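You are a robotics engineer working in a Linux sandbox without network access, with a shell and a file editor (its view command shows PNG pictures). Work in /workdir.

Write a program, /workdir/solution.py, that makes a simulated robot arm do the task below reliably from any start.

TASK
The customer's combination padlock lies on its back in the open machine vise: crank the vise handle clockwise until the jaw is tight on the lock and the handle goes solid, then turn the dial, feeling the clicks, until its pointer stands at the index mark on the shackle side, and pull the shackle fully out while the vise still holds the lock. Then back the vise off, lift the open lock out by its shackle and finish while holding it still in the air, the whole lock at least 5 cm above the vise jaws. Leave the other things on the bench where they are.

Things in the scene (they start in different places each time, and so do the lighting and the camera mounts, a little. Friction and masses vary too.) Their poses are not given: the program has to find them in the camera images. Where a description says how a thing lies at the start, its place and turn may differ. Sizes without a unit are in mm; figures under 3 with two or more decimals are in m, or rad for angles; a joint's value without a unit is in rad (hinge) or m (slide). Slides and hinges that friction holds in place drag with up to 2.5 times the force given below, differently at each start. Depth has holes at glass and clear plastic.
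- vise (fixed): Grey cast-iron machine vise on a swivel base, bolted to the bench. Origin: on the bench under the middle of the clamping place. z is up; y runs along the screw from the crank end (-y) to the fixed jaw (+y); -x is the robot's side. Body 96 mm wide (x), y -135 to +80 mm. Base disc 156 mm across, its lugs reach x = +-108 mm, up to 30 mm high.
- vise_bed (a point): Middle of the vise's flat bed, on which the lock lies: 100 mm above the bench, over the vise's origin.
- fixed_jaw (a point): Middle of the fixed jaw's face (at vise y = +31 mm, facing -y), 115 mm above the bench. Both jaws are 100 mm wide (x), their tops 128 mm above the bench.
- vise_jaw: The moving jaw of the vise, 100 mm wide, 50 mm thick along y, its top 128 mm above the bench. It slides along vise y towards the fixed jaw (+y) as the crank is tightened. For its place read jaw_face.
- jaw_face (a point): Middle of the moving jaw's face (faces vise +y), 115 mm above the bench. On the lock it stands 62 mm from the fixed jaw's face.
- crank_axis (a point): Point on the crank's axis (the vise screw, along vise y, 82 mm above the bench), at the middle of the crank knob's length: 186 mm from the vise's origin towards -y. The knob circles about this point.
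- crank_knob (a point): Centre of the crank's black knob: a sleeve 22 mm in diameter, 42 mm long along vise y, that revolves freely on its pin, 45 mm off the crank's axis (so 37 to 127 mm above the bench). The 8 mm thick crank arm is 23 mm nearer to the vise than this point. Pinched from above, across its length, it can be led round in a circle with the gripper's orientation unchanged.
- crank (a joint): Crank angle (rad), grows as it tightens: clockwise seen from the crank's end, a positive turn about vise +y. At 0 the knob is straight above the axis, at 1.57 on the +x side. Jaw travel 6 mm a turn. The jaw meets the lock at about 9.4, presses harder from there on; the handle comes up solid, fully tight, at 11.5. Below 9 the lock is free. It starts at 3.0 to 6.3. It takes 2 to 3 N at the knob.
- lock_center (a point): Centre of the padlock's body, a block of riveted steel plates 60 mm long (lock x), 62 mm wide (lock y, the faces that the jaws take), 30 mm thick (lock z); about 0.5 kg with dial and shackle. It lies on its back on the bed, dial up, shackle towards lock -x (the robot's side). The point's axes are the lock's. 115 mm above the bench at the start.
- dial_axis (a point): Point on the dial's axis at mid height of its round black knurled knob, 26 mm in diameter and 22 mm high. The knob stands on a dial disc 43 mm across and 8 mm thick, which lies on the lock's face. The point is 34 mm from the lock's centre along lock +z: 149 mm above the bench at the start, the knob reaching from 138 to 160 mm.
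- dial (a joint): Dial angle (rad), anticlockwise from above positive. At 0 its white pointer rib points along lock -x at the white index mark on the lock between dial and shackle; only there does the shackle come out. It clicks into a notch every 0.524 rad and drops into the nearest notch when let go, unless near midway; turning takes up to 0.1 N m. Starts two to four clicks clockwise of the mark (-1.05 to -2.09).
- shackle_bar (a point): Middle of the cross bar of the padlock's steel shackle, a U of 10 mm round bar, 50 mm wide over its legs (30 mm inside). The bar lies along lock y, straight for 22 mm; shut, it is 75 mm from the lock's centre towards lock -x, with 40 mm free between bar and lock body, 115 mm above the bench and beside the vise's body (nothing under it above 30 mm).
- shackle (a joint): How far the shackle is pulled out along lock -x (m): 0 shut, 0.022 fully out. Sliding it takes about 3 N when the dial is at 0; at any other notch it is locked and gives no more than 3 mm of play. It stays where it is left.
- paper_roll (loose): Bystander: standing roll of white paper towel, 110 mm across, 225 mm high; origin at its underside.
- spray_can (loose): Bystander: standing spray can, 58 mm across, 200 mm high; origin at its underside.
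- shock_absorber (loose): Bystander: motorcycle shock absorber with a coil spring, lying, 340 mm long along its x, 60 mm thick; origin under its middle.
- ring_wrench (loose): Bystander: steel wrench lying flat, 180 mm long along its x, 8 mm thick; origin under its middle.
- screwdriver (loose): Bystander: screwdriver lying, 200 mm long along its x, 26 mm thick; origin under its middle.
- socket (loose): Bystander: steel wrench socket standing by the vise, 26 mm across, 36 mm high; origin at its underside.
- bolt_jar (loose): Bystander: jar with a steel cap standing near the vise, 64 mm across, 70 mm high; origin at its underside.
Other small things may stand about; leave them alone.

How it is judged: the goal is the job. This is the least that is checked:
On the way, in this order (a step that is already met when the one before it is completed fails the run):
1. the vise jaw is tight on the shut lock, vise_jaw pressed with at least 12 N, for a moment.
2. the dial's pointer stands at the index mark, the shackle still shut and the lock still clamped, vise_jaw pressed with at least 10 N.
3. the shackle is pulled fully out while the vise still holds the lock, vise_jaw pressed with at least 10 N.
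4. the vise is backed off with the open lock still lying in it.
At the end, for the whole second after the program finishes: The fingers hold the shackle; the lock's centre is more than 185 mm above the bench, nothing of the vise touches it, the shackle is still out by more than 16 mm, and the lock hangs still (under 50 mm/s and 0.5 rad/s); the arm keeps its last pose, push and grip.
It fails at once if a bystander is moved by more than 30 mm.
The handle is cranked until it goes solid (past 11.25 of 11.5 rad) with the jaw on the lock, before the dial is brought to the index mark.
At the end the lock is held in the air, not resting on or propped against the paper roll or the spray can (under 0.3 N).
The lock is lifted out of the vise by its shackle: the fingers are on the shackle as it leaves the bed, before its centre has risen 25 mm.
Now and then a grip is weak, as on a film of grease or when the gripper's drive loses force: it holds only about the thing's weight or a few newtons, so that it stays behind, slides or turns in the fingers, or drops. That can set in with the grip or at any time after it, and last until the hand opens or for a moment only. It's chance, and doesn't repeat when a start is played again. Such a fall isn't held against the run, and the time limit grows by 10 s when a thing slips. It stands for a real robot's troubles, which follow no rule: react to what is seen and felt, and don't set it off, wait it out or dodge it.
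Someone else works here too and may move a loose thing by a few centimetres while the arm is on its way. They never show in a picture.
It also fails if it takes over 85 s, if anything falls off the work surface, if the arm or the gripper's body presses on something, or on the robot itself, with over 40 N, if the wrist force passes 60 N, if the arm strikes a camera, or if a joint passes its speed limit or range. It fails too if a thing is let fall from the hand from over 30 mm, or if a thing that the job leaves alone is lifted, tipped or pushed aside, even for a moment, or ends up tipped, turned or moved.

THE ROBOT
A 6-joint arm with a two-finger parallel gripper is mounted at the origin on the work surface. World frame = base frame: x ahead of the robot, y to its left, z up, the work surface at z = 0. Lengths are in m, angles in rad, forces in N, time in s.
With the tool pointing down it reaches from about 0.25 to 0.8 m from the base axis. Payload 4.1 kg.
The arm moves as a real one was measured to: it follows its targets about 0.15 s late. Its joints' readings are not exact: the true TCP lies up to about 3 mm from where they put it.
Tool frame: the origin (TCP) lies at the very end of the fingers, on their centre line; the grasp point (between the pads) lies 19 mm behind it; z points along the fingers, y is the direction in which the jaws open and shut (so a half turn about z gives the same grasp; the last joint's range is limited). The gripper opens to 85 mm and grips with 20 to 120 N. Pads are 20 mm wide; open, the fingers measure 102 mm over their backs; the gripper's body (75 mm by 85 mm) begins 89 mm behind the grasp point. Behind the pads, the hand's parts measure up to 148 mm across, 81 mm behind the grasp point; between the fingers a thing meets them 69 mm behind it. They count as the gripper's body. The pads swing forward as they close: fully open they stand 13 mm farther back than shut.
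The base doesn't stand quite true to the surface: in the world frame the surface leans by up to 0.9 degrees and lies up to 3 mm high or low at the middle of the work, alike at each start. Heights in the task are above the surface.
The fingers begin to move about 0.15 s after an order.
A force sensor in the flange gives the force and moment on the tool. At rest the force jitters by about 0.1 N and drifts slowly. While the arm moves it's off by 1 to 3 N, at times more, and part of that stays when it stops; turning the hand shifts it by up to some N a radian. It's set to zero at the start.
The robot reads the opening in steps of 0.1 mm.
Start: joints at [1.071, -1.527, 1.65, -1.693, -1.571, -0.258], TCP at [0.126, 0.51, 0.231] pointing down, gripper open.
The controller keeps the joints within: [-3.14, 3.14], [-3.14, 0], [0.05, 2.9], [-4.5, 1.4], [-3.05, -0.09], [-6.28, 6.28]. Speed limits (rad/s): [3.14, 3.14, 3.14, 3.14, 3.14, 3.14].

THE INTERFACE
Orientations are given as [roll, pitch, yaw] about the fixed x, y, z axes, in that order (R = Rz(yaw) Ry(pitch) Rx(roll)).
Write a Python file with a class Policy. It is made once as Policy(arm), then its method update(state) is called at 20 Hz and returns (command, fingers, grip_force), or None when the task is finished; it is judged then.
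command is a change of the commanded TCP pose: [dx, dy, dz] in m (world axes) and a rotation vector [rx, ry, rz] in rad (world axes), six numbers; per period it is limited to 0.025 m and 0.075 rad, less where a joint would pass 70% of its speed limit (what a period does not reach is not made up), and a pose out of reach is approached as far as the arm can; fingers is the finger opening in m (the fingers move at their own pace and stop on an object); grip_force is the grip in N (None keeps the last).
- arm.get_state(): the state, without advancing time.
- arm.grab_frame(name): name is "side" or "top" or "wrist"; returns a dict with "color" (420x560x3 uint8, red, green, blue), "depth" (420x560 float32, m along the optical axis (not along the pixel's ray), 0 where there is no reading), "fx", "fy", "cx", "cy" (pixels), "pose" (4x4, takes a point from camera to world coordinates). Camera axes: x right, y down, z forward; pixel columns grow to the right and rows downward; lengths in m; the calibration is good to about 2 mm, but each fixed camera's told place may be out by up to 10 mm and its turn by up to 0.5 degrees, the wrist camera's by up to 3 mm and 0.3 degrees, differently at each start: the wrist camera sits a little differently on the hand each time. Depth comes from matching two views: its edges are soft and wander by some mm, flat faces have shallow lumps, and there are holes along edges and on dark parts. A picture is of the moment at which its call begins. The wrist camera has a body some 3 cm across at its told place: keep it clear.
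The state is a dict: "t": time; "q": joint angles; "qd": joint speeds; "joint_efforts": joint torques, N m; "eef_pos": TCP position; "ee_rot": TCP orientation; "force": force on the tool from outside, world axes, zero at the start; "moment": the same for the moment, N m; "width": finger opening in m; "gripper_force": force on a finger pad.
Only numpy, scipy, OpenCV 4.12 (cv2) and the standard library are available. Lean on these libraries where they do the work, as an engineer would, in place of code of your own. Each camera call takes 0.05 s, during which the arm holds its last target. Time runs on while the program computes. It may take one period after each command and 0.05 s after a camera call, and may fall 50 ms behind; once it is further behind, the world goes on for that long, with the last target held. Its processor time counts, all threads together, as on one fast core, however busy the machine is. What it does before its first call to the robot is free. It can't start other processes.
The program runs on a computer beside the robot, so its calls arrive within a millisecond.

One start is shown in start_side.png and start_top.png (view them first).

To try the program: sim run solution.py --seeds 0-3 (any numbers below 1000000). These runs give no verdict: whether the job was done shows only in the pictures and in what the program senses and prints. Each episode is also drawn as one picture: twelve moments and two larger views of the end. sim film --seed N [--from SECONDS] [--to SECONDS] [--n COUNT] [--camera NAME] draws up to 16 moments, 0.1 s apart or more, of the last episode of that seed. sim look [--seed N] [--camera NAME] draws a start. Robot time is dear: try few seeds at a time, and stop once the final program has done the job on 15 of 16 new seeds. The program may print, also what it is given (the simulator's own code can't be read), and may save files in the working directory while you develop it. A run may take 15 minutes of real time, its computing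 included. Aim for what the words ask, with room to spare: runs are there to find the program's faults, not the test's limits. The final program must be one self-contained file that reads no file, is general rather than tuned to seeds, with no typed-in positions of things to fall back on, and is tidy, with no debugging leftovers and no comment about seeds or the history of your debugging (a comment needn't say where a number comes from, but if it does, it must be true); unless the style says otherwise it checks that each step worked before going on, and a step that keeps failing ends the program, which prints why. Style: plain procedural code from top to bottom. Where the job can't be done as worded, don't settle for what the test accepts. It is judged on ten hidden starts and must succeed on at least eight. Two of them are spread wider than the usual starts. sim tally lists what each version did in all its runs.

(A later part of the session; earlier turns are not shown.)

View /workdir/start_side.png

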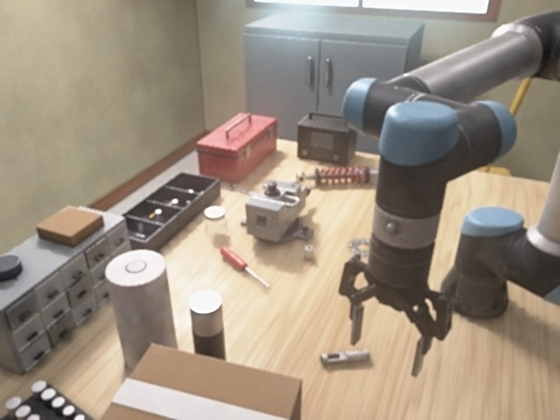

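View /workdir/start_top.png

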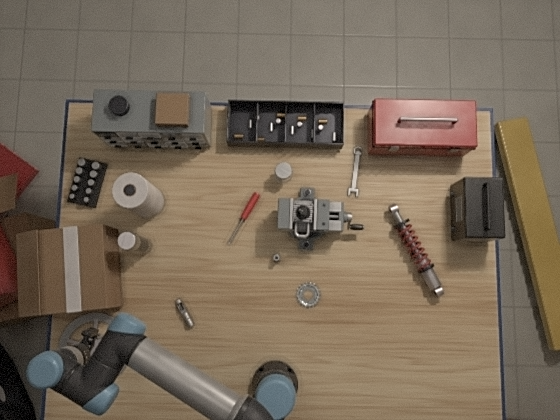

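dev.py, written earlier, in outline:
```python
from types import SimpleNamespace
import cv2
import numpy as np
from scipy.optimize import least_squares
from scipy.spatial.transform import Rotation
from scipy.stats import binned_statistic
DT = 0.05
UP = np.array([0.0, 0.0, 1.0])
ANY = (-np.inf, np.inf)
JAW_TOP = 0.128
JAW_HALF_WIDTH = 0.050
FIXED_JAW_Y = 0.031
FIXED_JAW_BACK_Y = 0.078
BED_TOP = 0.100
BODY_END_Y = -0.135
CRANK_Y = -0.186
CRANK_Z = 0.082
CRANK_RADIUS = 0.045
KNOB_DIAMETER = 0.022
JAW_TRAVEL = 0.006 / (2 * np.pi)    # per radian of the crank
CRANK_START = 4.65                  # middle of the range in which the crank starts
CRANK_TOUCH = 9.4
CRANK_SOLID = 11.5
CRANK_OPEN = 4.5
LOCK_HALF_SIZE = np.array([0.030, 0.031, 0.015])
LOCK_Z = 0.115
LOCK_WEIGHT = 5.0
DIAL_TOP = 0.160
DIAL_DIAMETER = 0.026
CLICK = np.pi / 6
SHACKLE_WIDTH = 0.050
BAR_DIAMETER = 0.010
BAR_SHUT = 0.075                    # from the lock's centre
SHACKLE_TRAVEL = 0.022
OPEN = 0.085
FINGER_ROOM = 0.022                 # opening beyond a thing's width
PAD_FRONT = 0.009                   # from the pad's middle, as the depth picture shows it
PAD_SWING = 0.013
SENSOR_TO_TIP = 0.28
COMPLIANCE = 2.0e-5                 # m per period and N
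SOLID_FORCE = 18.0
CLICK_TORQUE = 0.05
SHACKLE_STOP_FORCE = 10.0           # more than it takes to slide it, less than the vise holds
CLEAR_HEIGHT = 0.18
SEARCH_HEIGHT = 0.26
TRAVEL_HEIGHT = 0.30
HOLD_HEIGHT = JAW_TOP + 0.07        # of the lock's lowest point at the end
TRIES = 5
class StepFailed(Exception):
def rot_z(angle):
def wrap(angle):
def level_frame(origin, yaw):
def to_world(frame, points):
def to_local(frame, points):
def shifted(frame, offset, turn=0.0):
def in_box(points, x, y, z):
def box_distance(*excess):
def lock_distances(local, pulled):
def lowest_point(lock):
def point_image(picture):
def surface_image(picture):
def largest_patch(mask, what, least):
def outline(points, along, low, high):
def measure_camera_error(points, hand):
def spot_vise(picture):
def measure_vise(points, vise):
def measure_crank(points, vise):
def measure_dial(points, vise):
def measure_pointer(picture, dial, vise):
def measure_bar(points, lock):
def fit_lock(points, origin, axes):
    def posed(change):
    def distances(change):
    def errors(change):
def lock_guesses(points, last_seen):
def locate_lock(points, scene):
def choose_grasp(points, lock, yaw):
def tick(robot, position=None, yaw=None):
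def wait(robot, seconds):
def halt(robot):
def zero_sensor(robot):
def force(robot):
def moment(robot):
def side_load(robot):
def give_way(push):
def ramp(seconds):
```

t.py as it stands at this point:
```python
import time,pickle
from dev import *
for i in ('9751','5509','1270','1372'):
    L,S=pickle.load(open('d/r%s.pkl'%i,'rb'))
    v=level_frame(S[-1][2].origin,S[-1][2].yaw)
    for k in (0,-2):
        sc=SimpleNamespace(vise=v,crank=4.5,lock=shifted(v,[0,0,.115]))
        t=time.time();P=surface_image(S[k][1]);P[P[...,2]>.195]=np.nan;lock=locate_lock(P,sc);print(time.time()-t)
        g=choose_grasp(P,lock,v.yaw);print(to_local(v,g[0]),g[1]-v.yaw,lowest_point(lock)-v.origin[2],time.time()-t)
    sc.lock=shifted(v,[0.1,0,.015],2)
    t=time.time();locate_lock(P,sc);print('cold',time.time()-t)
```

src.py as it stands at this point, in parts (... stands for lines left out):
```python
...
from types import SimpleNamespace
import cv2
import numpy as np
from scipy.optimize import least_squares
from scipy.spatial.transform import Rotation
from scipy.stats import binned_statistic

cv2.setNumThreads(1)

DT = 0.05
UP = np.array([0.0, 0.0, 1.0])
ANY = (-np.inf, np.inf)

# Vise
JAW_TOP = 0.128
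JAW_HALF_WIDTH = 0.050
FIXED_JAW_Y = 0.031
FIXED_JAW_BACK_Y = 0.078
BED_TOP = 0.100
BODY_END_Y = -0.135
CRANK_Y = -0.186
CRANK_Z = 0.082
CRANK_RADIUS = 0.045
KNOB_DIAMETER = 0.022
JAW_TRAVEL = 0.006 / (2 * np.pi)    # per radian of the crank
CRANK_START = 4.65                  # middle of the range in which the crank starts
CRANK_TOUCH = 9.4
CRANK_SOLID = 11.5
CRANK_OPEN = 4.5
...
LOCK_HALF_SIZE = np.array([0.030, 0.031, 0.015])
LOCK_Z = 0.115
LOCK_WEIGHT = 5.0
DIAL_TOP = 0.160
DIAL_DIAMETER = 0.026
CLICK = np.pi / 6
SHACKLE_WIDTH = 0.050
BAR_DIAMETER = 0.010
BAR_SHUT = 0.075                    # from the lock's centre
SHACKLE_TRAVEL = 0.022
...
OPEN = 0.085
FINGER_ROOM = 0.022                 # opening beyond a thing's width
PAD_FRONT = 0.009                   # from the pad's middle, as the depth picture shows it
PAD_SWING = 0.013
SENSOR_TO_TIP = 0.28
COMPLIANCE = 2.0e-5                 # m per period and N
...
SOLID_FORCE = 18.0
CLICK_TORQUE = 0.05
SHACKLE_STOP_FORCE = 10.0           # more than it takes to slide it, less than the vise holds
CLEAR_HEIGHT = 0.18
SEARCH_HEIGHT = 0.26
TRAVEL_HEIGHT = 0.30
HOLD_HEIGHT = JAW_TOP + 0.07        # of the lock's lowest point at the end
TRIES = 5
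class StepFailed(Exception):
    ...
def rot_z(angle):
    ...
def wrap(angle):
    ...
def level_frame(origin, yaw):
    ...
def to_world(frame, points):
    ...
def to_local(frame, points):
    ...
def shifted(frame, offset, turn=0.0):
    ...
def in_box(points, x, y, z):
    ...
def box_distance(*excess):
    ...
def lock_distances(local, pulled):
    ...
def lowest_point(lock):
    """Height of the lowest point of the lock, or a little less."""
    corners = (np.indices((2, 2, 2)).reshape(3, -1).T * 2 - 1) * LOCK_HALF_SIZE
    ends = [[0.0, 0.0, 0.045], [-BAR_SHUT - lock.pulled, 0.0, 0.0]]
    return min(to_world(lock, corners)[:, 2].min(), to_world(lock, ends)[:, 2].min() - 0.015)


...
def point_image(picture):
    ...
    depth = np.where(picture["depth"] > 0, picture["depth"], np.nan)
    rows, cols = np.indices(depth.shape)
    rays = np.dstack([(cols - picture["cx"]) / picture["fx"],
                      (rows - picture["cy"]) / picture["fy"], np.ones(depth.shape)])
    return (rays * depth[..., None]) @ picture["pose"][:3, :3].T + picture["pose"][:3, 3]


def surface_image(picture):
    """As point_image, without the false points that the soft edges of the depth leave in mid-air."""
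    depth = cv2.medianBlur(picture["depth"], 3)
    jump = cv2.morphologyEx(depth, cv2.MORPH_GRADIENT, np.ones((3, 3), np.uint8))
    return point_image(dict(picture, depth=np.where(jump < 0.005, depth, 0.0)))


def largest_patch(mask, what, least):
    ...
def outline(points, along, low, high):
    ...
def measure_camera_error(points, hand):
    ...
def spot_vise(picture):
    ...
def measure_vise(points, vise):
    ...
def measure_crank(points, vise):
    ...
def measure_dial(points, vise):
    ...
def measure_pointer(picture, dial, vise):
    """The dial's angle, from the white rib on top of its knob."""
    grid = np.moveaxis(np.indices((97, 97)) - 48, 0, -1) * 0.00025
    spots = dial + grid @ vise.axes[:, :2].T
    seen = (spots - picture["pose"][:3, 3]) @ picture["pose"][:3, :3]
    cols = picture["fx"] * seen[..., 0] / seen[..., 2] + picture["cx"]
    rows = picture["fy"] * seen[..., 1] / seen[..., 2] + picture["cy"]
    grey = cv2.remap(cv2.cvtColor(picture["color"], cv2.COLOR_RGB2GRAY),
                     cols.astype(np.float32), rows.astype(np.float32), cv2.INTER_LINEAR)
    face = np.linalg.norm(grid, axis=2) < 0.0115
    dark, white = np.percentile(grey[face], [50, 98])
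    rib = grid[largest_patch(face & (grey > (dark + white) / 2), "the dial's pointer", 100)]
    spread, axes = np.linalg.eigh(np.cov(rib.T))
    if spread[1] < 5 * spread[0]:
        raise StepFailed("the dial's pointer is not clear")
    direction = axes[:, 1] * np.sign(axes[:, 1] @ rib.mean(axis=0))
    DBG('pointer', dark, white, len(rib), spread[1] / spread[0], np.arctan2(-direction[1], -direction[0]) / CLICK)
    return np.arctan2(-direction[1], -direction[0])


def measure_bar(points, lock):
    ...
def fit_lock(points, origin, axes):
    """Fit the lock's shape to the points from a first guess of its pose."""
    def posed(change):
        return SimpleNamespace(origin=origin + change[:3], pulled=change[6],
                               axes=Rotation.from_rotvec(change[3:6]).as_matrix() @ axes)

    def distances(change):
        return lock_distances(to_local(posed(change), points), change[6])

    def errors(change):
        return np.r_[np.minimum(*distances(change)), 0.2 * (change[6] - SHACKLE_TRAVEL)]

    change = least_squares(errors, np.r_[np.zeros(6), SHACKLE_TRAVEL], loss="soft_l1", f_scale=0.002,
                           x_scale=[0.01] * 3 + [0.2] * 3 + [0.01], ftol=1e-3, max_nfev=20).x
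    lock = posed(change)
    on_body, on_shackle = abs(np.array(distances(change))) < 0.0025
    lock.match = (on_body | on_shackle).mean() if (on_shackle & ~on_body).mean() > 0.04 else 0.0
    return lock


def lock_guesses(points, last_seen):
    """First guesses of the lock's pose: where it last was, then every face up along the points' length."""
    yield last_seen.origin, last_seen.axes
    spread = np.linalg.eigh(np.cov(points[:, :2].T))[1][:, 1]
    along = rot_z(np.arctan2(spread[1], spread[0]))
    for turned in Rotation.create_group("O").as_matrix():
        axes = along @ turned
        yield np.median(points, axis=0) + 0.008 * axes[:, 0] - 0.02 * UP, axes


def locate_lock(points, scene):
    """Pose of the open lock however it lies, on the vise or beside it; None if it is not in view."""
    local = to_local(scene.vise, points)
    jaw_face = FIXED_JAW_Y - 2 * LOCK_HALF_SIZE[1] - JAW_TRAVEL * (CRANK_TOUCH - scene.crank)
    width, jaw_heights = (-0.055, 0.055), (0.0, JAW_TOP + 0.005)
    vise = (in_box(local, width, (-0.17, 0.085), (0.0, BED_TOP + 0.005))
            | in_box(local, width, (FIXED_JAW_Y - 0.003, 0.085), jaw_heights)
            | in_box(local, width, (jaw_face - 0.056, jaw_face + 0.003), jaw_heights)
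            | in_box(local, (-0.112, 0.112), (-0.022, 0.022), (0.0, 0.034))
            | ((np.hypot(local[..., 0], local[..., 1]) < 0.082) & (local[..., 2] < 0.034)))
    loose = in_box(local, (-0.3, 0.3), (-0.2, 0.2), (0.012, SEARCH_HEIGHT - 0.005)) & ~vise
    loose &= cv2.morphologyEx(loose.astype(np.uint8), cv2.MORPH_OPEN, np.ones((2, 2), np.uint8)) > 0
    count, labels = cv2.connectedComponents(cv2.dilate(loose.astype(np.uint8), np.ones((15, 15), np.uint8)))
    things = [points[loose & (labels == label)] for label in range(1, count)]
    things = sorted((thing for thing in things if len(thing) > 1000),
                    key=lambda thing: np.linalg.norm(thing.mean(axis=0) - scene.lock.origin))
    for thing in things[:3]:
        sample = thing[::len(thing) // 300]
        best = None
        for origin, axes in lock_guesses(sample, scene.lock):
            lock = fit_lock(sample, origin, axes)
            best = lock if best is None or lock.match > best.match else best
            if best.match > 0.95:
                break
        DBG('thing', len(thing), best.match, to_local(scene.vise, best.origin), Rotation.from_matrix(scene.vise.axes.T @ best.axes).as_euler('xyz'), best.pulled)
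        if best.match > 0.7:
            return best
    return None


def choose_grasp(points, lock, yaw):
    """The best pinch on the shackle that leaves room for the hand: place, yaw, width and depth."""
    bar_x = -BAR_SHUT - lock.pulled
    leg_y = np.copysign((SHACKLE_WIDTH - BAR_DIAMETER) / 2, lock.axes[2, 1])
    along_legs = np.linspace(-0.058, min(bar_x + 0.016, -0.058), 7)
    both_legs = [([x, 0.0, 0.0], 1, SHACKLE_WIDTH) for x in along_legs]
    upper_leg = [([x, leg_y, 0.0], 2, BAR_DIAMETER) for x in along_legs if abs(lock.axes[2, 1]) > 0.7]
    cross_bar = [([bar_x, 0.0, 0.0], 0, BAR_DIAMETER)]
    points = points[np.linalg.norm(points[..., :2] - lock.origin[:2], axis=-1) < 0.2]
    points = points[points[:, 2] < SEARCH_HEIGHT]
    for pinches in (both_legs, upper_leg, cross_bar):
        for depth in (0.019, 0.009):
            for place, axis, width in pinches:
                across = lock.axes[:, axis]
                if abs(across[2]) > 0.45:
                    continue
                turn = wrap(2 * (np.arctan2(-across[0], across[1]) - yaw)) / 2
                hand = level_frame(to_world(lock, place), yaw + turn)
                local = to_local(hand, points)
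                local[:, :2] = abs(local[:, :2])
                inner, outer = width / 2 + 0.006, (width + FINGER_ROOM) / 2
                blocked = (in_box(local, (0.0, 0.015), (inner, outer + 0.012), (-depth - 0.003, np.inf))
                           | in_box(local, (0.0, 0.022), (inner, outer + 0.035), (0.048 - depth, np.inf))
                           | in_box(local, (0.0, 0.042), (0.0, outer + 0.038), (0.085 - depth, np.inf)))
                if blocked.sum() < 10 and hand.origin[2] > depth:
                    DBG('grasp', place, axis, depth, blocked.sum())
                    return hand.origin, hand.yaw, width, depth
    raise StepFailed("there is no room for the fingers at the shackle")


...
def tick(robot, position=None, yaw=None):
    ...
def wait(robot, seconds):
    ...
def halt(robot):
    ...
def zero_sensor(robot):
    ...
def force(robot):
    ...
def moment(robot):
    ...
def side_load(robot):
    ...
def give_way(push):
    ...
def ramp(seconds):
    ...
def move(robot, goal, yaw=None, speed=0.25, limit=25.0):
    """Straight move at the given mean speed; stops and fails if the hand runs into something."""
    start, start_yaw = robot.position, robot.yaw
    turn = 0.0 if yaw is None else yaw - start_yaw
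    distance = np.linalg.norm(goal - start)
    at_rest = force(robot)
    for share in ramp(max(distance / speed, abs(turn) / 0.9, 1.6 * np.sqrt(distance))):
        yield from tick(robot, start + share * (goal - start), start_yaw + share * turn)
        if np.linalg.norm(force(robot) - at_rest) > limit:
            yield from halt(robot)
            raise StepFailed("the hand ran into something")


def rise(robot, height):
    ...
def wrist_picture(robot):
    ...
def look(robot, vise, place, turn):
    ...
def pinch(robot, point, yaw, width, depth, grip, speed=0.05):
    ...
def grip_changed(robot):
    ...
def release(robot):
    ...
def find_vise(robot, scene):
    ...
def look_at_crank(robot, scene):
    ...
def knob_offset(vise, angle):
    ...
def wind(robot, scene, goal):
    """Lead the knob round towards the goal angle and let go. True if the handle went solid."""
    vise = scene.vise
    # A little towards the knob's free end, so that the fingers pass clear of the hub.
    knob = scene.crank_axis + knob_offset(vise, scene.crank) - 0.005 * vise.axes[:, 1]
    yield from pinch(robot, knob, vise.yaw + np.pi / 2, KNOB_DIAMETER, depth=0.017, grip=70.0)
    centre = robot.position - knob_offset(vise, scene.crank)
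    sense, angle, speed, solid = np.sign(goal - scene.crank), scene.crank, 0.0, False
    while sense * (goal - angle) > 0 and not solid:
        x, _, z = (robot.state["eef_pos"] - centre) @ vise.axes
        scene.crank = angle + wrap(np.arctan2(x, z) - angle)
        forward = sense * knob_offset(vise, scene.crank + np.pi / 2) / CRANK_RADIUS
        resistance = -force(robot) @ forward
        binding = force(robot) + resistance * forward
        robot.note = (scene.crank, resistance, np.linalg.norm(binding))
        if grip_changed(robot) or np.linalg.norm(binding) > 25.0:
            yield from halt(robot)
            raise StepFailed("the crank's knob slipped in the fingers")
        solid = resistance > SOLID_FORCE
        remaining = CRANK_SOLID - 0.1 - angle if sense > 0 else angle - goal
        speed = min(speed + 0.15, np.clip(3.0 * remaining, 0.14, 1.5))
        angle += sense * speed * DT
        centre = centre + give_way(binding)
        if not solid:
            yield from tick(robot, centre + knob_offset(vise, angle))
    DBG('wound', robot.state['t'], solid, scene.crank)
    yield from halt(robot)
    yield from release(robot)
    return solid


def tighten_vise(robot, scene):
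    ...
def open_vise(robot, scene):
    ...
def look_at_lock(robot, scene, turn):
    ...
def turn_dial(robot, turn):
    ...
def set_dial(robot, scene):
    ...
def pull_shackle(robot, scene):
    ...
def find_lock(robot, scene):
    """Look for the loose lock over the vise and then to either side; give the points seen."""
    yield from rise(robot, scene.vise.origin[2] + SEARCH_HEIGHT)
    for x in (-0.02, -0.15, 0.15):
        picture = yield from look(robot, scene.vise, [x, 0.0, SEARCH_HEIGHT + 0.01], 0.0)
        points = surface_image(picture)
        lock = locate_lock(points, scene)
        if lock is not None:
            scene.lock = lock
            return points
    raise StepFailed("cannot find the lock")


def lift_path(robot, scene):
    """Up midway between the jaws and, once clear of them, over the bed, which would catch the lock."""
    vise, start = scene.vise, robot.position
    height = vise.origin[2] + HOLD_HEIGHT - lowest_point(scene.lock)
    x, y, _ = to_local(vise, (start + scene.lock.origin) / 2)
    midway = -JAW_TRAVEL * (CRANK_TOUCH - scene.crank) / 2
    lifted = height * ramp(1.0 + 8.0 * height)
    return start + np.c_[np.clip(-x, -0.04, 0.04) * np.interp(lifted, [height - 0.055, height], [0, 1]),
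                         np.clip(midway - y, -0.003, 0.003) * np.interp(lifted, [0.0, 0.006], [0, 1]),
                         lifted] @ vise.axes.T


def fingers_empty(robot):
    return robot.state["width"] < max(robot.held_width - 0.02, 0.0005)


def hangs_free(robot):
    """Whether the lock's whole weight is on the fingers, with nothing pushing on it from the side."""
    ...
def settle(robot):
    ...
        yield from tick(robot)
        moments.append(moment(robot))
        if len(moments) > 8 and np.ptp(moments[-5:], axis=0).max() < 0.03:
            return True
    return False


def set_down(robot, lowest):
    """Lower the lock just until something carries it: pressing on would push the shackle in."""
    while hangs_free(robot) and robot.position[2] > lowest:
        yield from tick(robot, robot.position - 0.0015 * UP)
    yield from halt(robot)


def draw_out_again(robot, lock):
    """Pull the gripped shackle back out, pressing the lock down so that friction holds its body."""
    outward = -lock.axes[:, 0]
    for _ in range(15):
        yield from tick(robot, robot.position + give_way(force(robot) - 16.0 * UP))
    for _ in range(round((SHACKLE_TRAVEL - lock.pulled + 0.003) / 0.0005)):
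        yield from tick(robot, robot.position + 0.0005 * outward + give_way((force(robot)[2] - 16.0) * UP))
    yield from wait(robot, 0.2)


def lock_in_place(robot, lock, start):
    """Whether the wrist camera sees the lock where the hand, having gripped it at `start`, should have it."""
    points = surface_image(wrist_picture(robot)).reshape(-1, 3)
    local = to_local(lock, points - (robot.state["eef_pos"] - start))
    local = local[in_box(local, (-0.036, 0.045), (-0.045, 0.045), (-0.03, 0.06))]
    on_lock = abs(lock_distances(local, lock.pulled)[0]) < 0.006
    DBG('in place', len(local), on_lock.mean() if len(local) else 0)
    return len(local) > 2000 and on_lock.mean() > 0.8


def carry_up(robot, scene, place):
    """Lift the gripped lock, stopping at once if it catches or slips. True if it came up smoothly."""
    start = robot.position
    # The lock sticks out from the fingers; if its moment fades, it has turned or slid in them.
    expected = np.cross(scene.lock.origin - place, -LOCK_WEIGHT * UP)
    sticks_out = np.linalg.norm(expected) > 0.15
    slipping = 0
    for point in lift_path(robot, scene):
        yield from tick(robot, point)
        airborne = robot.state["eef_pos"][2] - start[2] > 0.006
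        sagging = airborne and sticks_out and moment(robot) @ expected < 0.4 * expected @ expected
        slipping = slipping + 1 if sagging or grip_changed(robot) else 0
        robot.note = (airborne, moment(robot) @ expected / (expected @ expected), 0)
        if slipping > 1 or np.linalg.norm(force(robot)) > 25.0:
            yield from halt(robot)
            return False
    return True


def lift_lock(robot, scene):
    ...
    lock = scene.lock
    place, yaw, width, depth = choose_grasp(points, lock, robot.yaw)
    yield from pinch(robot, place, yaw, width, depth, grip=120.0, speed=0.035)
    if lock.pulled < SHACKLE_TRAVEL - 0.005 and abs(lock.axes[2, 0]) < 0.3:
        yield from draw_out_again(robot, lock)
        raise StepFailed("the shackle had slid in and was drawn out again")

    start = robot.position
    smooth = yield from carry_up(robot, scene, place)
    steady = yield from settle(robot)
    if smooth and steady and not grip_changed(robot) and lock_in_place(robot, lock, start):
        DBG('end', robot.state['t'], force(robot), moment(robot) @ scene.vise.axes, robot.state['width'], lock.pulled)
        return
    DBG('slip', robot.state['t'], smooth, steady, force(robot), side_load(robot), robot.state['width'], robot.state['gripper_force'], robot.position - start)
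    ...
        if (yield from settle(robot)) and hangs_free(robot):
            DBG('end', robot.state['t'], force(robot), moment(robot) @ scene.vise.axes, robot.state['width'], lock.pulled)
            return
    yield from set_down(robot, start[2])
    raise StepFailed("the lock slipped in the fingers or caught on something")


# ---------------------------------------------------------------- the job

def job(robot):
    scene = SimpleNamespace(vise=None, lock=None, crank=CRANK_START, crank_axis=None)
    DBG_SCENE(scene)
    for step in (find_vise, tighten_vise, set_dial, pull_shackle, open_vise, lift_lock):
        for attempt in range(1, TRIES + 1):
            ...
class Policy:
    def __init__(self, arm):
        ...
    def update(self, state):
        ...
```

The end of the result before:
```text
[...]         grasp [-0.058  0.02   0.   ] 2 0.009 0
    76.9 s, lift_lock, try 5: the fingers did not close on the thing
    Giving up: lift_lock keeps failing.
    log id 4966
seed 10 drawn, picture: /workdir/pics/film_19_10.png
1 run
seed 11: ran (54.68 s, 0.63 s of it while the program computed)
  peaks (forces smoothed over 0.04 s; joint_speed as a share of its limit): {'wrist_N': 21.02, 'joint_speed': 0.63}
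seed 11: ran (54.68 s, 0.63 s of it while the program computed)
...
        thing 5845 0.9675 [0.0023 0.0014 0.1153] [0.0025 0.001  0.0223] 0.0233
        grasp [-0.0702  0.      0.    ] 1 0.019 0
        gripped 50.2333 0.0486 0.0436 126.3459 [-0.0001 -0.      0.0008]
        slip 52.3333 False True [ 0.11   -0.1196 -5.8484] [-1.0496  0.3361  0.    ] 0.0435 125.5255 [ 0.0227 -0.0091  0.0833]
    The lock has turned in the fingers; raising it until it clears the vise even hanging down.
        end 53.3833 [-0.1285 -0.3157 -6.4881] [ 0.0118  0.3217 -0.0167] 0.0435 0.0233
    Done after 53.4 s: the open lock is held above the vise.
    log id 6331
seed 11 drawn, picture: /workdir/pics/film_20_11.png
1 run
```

```bash
cd /workdir; cat > t.py <<'E'
import pickle
from dev import *
L,S=pickle.load(open('d/r4966.pkl','rb'))
ims=[];hs=[]
for t,p,sc,pos,yaw in S:
    if 50<t<62:
        P=surface_image(p);h=cv2.applyColorMap(np.clip(np.nan_to_num(P[...,2])/.25*255,0,255).astype(np.uint8),cv2.COLORMAP_TURBO);h[np.isnan(P[...,2])]=0
        ims.append(p['color'][...,::-1]);hs.append(h)
cv2.imwrite('d/a.png',np.vstack([np.hstack(ims),np.hstack(hs)]))
E
python3 t.py; sim film --seed 10 --from 51.2 --to 53.4 --n 12 --camera wrist
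```

View /workdir/d/a.png

View /workdir/pics/part_2_10.png

```text
picture: /workdir/pics/part_2_10.png
```

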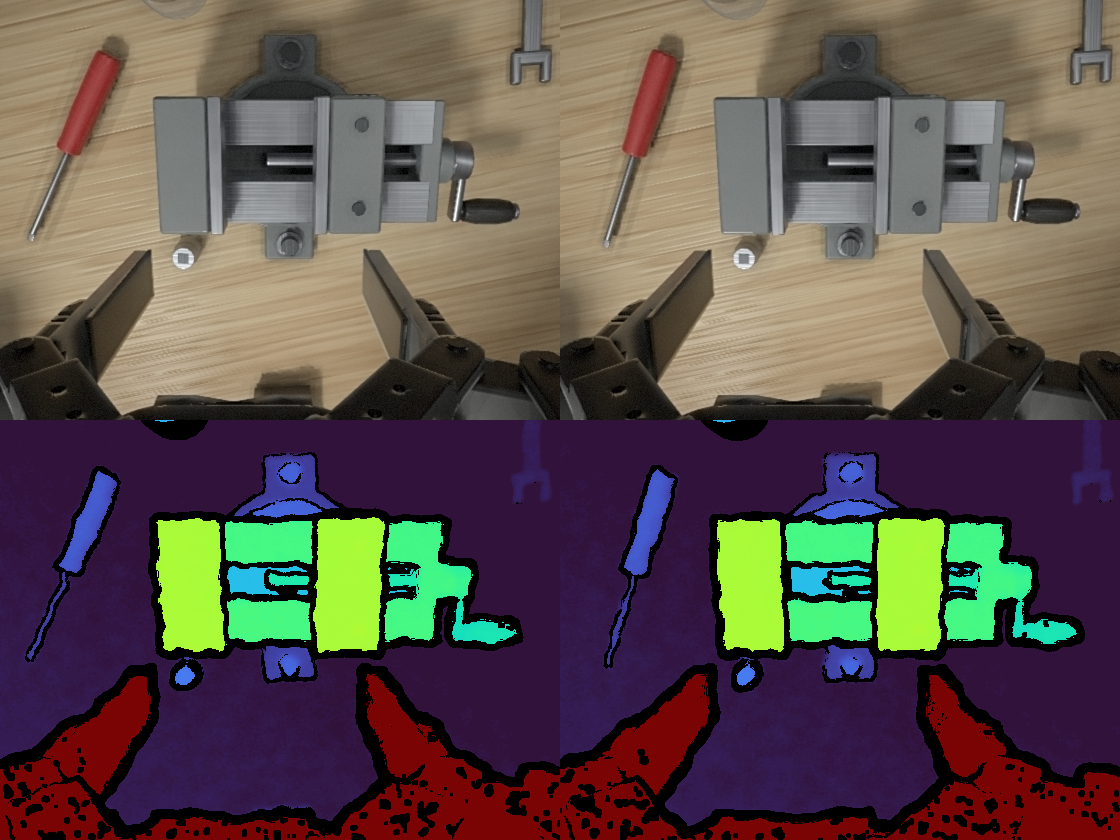

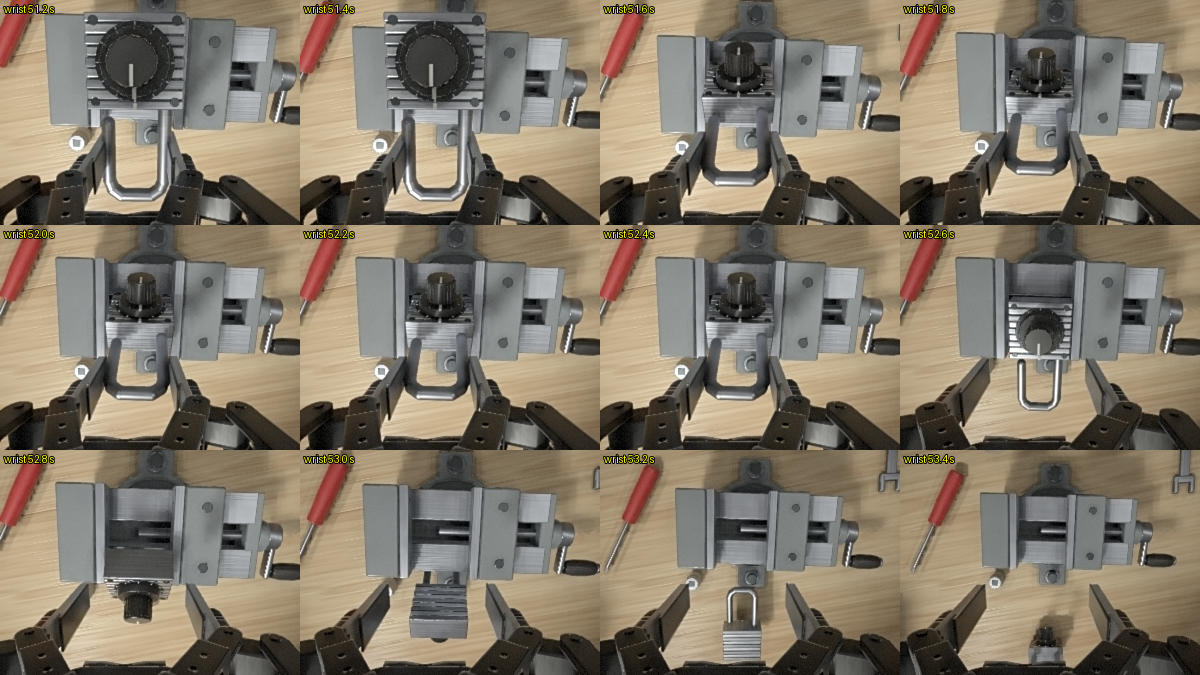

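```bash
cd /workdir; python3 - <<'E'
s=open('src.py').read()
def rep(a,b):
    global s
    assert s.count(a)==1,(a,s.count(a))
    s=s.replace(a,b)
def between(a,b,new):
    global s
    i=s.index(a);j=s.index(b);s=s[:i]+new+s[j:]

rep('''def surface_image(picture):''','''def project(picture, points):
    """Pixel column, pixel row and depth of points of the world."""
    x, y, z = np.moveaxis((points - picture["pose"][:3, 3]) @ picture["pose"][:3, :3], -1, 0)
    return picture["fx"] * x / z + picture["cx"], picture["fy"] * y / z + picture["cy"], z


def surface_image(picture):''')
between("    spots = dial + grid","    grey = cv2.remap",'''    cols, rows, _ = project(picture, dial + grid @ vise.axes[:, :2].T)
''')
rep('''    corners = (np.indices((2, 2, 2)).reshape(3, -1).T * 2 - 1) * LOCK_HALF_SIZE
''','')
rep("to_world(lock, corners)[:, 2]","to_world(lock, CORNERS * LOCK_HALF_SIZE)[:, 2]")
rep("ANY = (-np.inf, np.inf)","CORNERS = np.indices((2, 2, 2)).reshape(3, -1).T * 2 - 1")
rep('''    lock = posed(change)
    on_body''','''    lock = posed(change)
    on_body''')
rep('''def lock_guesses(points, last_seen):''','''def can_be_there(lock, picture):
    """Whether a fitted lock is above the bench, of a possible length, and not where the camera sees air."""
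    inside = np.vstack([CORNERS * (LOCK_HALF_SIZE - 0.005), [0.0, 0.0, 0.036]])
    cols, rows, depths = project(picture, to_world(lock, inside))
    height, width = picture["depth"].shape
    in_view = (cols >= 0) & (cols < width) & (rows >= 0) & (rows < height)
    seen = picture["depth"][rows[in_view].astype(int), cols[in_view].astype(int)]
    return (in_view.sum() > 3 and (seen < depths[in_view] + 0.008).all() and lowest_point(lock) > -0.012
            and -0.005 < lock.pulled < SHACKLE_TRAVEL + 0.006)


def lock_guesses(points, last_seen):''')
between("def locate_lock","def choose_grasp",'''def on_vise(points, scene):
    local = to_local(scene.vise, points)
    jaw_face = FIXED_JAW_Y - 2 * LOCK_HALF_SIZE[1] - JAW_TRAVEL * (CRANK_TOUCH - scene.crank)
    width, jaw_heights = (-0.055, 0.055), (0.0, JAW_TOP + 0.005)
    return (in_box(local, width, (-0.16, 0.085), (0.0, BED_TOP + 0.005))
            | in_box(local, width, (FIXED_JAW_Y - 0.003, 0.085), jaw_heights)
            | in_box(local, width, (jaw_face - 0.056, jaw_face + 0.003), jaw_heights)
            | in_box(local, (-0.062, 0.062), (-0.215, -0.15), (0.02, 0.142))
            | in_box(local, (-0.112, 0.112), (-0.022, 0.022), (0.0, 0.034))
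            | ((np.hypot(local[..., 0], local[..., 1]) < 0.082) & (local[..., 2] < 0.034)))


def on_hand(points, robot):
    x, y, z = np.moveaxis(to_local(level_frame(robot.state["eef_pos"], robot.yaw), points), -1, 0)
    fingers = (abs(x) < 0.025) & (abs(y) > robot.state["width"] / 2 - 0.002) & (z > -0.003)
    return fingers | (z > 0.085)


def locate_lock(picture, robot, scene, last_seen):
    """Pose of the open lock however it lies or hangs; None if it is not in view."""
    points = surface_image(picture)
    loose = in_box(to_local(scene.vise, points), (-0.4, 0.3), (-0.2, 0.2), (0.012, 0.4))
    loose &= ~on_vise(points, scene) & ~on_hand(points, robot)
    loose &= cv2.morphologyEx(loose.astype(np.uint8), cv2.MORPH_OPEN, np.ones((2, 2), np.uint8)) > 0
    count, labels = cv2.connectedComponents(cv2.dilate(loose.astype(np.uint8), np.ones((21, 21), np.uint8)))
    things = [points[loose & (labels == label)] for label in range(1, count)]
    things = sorted((thing for thing in things if len(thing) > 800),
                    key=lambda thing: np.linalg.norm(thing.mean(axis=0) - last_seen.origin))
    for thing in things[:2]:
        sample = thing[::len(thing) // 300]
        best = None
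        for origin, axes in lock_guesses(sample, last_seen):
            lock = fit_lock(sample, origin, axes)
            if lock.match > (best.match if best else 0.75) and can_be_there(lock, picture):
                best = lock
                if best.match > 0.92:
                    break
        if best: DBG('thing', len(thing), best.match, to_local(scene.vise, best.origin), Rotation.from_matrix(scene.vise.axes.T @ best.axes).as_euler('xyz'), best.pulled)
        else: DBG('not lock', len(thing), to_local(scene.vise, thing.mean(0)))
        if best:
            return best
    return None


''')
rep("if blocked.sum() < 10 and hand.origin[2] > depth:","if blocked.sum() < 10 and hand.origin[2] > depth and np.hypot(*hand.origin[:2]) > 0.24:")
rep('''        points = surface_image(picture)
        lock = locate_lock(points, scene)
        if lock is not None:
            scene.lock = lock
            return points
''','''        lock = locate_lock(picture, robot, scene, scene.lock)
        if lock:
            scene.lock = lock
            return surface_image(picture)
''')
between("def lift_path","def fingers_empty",'''def lift_path(robot, scene):
    """Up midway between the jaws and, once clear of them, over the bed, which would catch the lock."""
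    vise, start = scene.vise, robot.position
    height = vise.origin[2] + HOLD_HEIGHT - lowest_point(scene.lock)
    x, y, _ = to_local(vise, start)
    over_bed = np.clip(np.clip(x, -0.015, 0.015) - x, -0.055, 0.055)
    midway = np.clip(-JAW_TRAVEL * (CRANK_TOUCH - scene.crank) / 2 - y, -0.003, 0.003)
    lifted = height * ramp(1.0 + 8.0 * height)
    return start + np.c_[np.interp(lifted, [height - 0.055, height], [0.0, over_bed]),
                         np.interp(lifted, [0.0, 0.006], [0.0, midway]), lifted] @ vise.axes.T


''')
between("def set_down","def draw_out_again",'''def look_at_held_lock(robot, scene, start):
    """The lock's pose in the hand that gripped it at `start`, or None."""
    carried = SimpleNamespace(origin=scene.lock.origin + robot.position - start, axes=scene.lock.axes)
    return None if fingers_empty(robot) else locate_lock(wrist_picture(robot), robot, scene, carried)


def put_down(robot, scene, start, depth):
    """Lower the lock until it rests on something; if it then leans on its far end, lay it on its back.

    Pressing straight down on a leaning lock would push the shackle in, and letting go would tumble it.
    """
    while hangs_free(robot) and robot.position[2] > start[2]:
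        yield from tick(robot, robot.position - 0.0015 * UP)
    yield from halt(robot)
    lock = look_at_held_lock(robot, scene, start)
    if lock is None or lock.axes[2, 0] > -0.4 or lock.axes[2, 2] < 0.1:
        return
    robot.grip = 20.0 if robot.state["gripper_force"] > 30.0 else robot.grip
    heel = to_world(lock, LOCK_HALF_SIZE * [1, 0, -1])
    lever = robot.position + depth * UP - heel
    for angle in np.arange(0.0, np.arcsin(-lock.axes[2, 0]), 0.025):
        tip = heel + Rotation.from_rotvec(-angle * lock.axes[:, 1]).apply(lever) - depth * UP
        over_jaws = in_box(to_local(scene.vise, tip), (-0.063, 0.063), (-0.1, 0.1), (0.0, JAW_TOP + 0.002))
        if over_jaws or tip[2] < start[2] + 0.02 or np.linalg.norm(force(robot)) > 20.0:
            break
        yield from tick(robot, tip)
    DBG('laid', angle, to_local(scene.vise, heel), force(robot))
    yield from wait(robot, 0.2)


''')
between("def lock_in_place","def carry_up","")
rep('slips. True if it came up smoothly."""','slips."""')
rep('''            yield from halt(robot)
            return False
    return True


def lift_lock''','''            yield from halt(robot)
            return


def lift_lock''')
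between("    start = robot.position\n    smooth","# ---------------------------------------------------------------- the job",'''    start, bench = robot.position, scene.vise.origin[2]
    yield from carry_up(robot, scene, place)
    for _ in range(3):
        steady = yield from settle(robot)
        held = look_at_held_lock(robot, scene, start)
        # Unseen, the lock is taken to hang straight down from the fingers.
        lowest = lowest_point(held) if held else robot.position[2] - 0.11
        above_vise = held and lowest > bench + JAW_TOP + 0.01
        airborne = above_vise or (hangs_free(robot) and (not held or lowest > lowest_point(lock) + 0.006))
        DBG('held', robot.state['t'], steady, lowest - bench, force(robot), side_load(robot), robot.state['width'], robot.state['gripper_force'], robot.position - start)
        if not airborne or robot.state["gripper_force"] < robot.grip / 2:
            break
        if steady and lowest > bench + HOLD_HEIGHT - 0.012:
            return
        yield from rise(robot, robot.position[2] + bench + HOLD_HEIGHT - lowest)
    yield from put_down(robot, scene, start, depth)
    raise StepFailed("the lock slipped in the fingers or caught on something")


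''')
open('src.py','w').write(s)
E
cat src.py dbg.py > dev.py
cat > t.py <<'E'
import pickle,time
from dev import *
for i in ('4966','7358','6331','3052','7065','0217','7669'):
  L,S=pickle.load(open('d/r%s.pkl'%i,'rb'));print(i)
  for t,p,sc,pos,yaw in S:
    if t>45:
        sc=SimpleNamespace(**sc);k=np.searchsorted(L[:,0],t-.06)
        r=SimpleNamespace(state={'eef_pos':pos,'width':L[min(k,len(L)-1),14]},yaw=yaw)
        t0=time.time();l=locate_lock(p,r,sc,shifted(sc.vise,[0,0,.115 if pos[2]>.25 else .2]));print('  t',round(t,1),l and round(lowest_point(l)-sc.vise.origin[2],4),round(time.time()-t0,2))
E
python3 t.py
```

```text
4966
    thing 5672 0.9652 [-0.0023  0.0021  0.1153] [ 0.0231 -0.0017  0.0304] 0.0204
  t 46.3 0.0995 0.11
    not lock 2050 [0.0458 0.1666 0.024 ]
  t 53.8 None 0.75
    not lock 2178 [0.0451 0.1672 0.0239]
  t 60.1 None 0.69
    not lock 2297 [0.0425 0.1681 0.0235]
  t 66.3 None 0.79
    not lock 2401 [0.0397 0.1687 0.0234]
  t 72.7 None 0.78
7358
  t 45.1 None 0.09
    thing 5794 0.9705 [0.0021 0.0011 0.1149] [ 0.0167 -0.0088  0.0353] 0.0222
  t 47.7 0.0991 0.05
    thing 5781 0.9902 [-0.0029 -0.0012  0.1149] [ 0.0107 -0.0042  0.0461] 0.0207
  t 54.9 0.0994 0.05
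    thing 34615 0.9867 [ 0.0309 -0.0008  0.2107] [0.0082 0.0233 0.036 ] 0.0212
  t 60.9 0.1948 0.06
6331
    thing 5845 0.9675 [0.0011 0.0007 0.1152] [ 0.0044 -0.0003  0.0175] 0.0224
  t 46.6 0.1001 0.05
3052
    thing 5669 0.9429 [0.0025 0.0009 0.1151] [ 0.0159 -0.0107  0.0264] 0.0196
  t 47.5 0.0991 0.17
    thing 14400 0.9767 [-0.0074 -0.0025  0.1244] [0.0294 1.2455 0.0196] 0.0276
  t 53.9 0.0909 0.21
7065
    thing 5921 0.9872 [-0.0056  0.0014  0.1154] [0.0088 0.0043 0.0067] 0.0224
  t 45.9 0.1 0.06
    thing 5759 0.9671 [-0.0176 -0.0001  0.1155] [ 0.0076 -0.0009  0.0064] 0.0124
  t 54.1 0.1002 0.06
    thing 34619 0.9901 [ 0.0234 -0.002   0.2109] [0.0096 0.0375 0.0108] 0.0132
  t 60.1 0.1945 0.07
0217
    thing 5704 0.9668 [0.0006 0.0015 0.1152] [ 0.0149 -0.0029  0.0295] 0.0197
  t 46.9 0.0997 0.05
    thing 33229 0.9868 [ 0.0339 -0.0015  0.2105] [-0.0057  0.0347  0.0381] 0.0209
  t 52.9 0.1943 0.07
7669
    thing 5886 0.9516 [0.0023 0.002  0.115 ] [ 0.0182 -0.006   0.0106] 0.02
  t 46.4 0.0993 0.06
    thing 35635 1.0 [ 0.0337 -0.0003  0.2104] [0.003  0.036  0.0173] 0.0212
  t 52.4 0.1943 0.07
```

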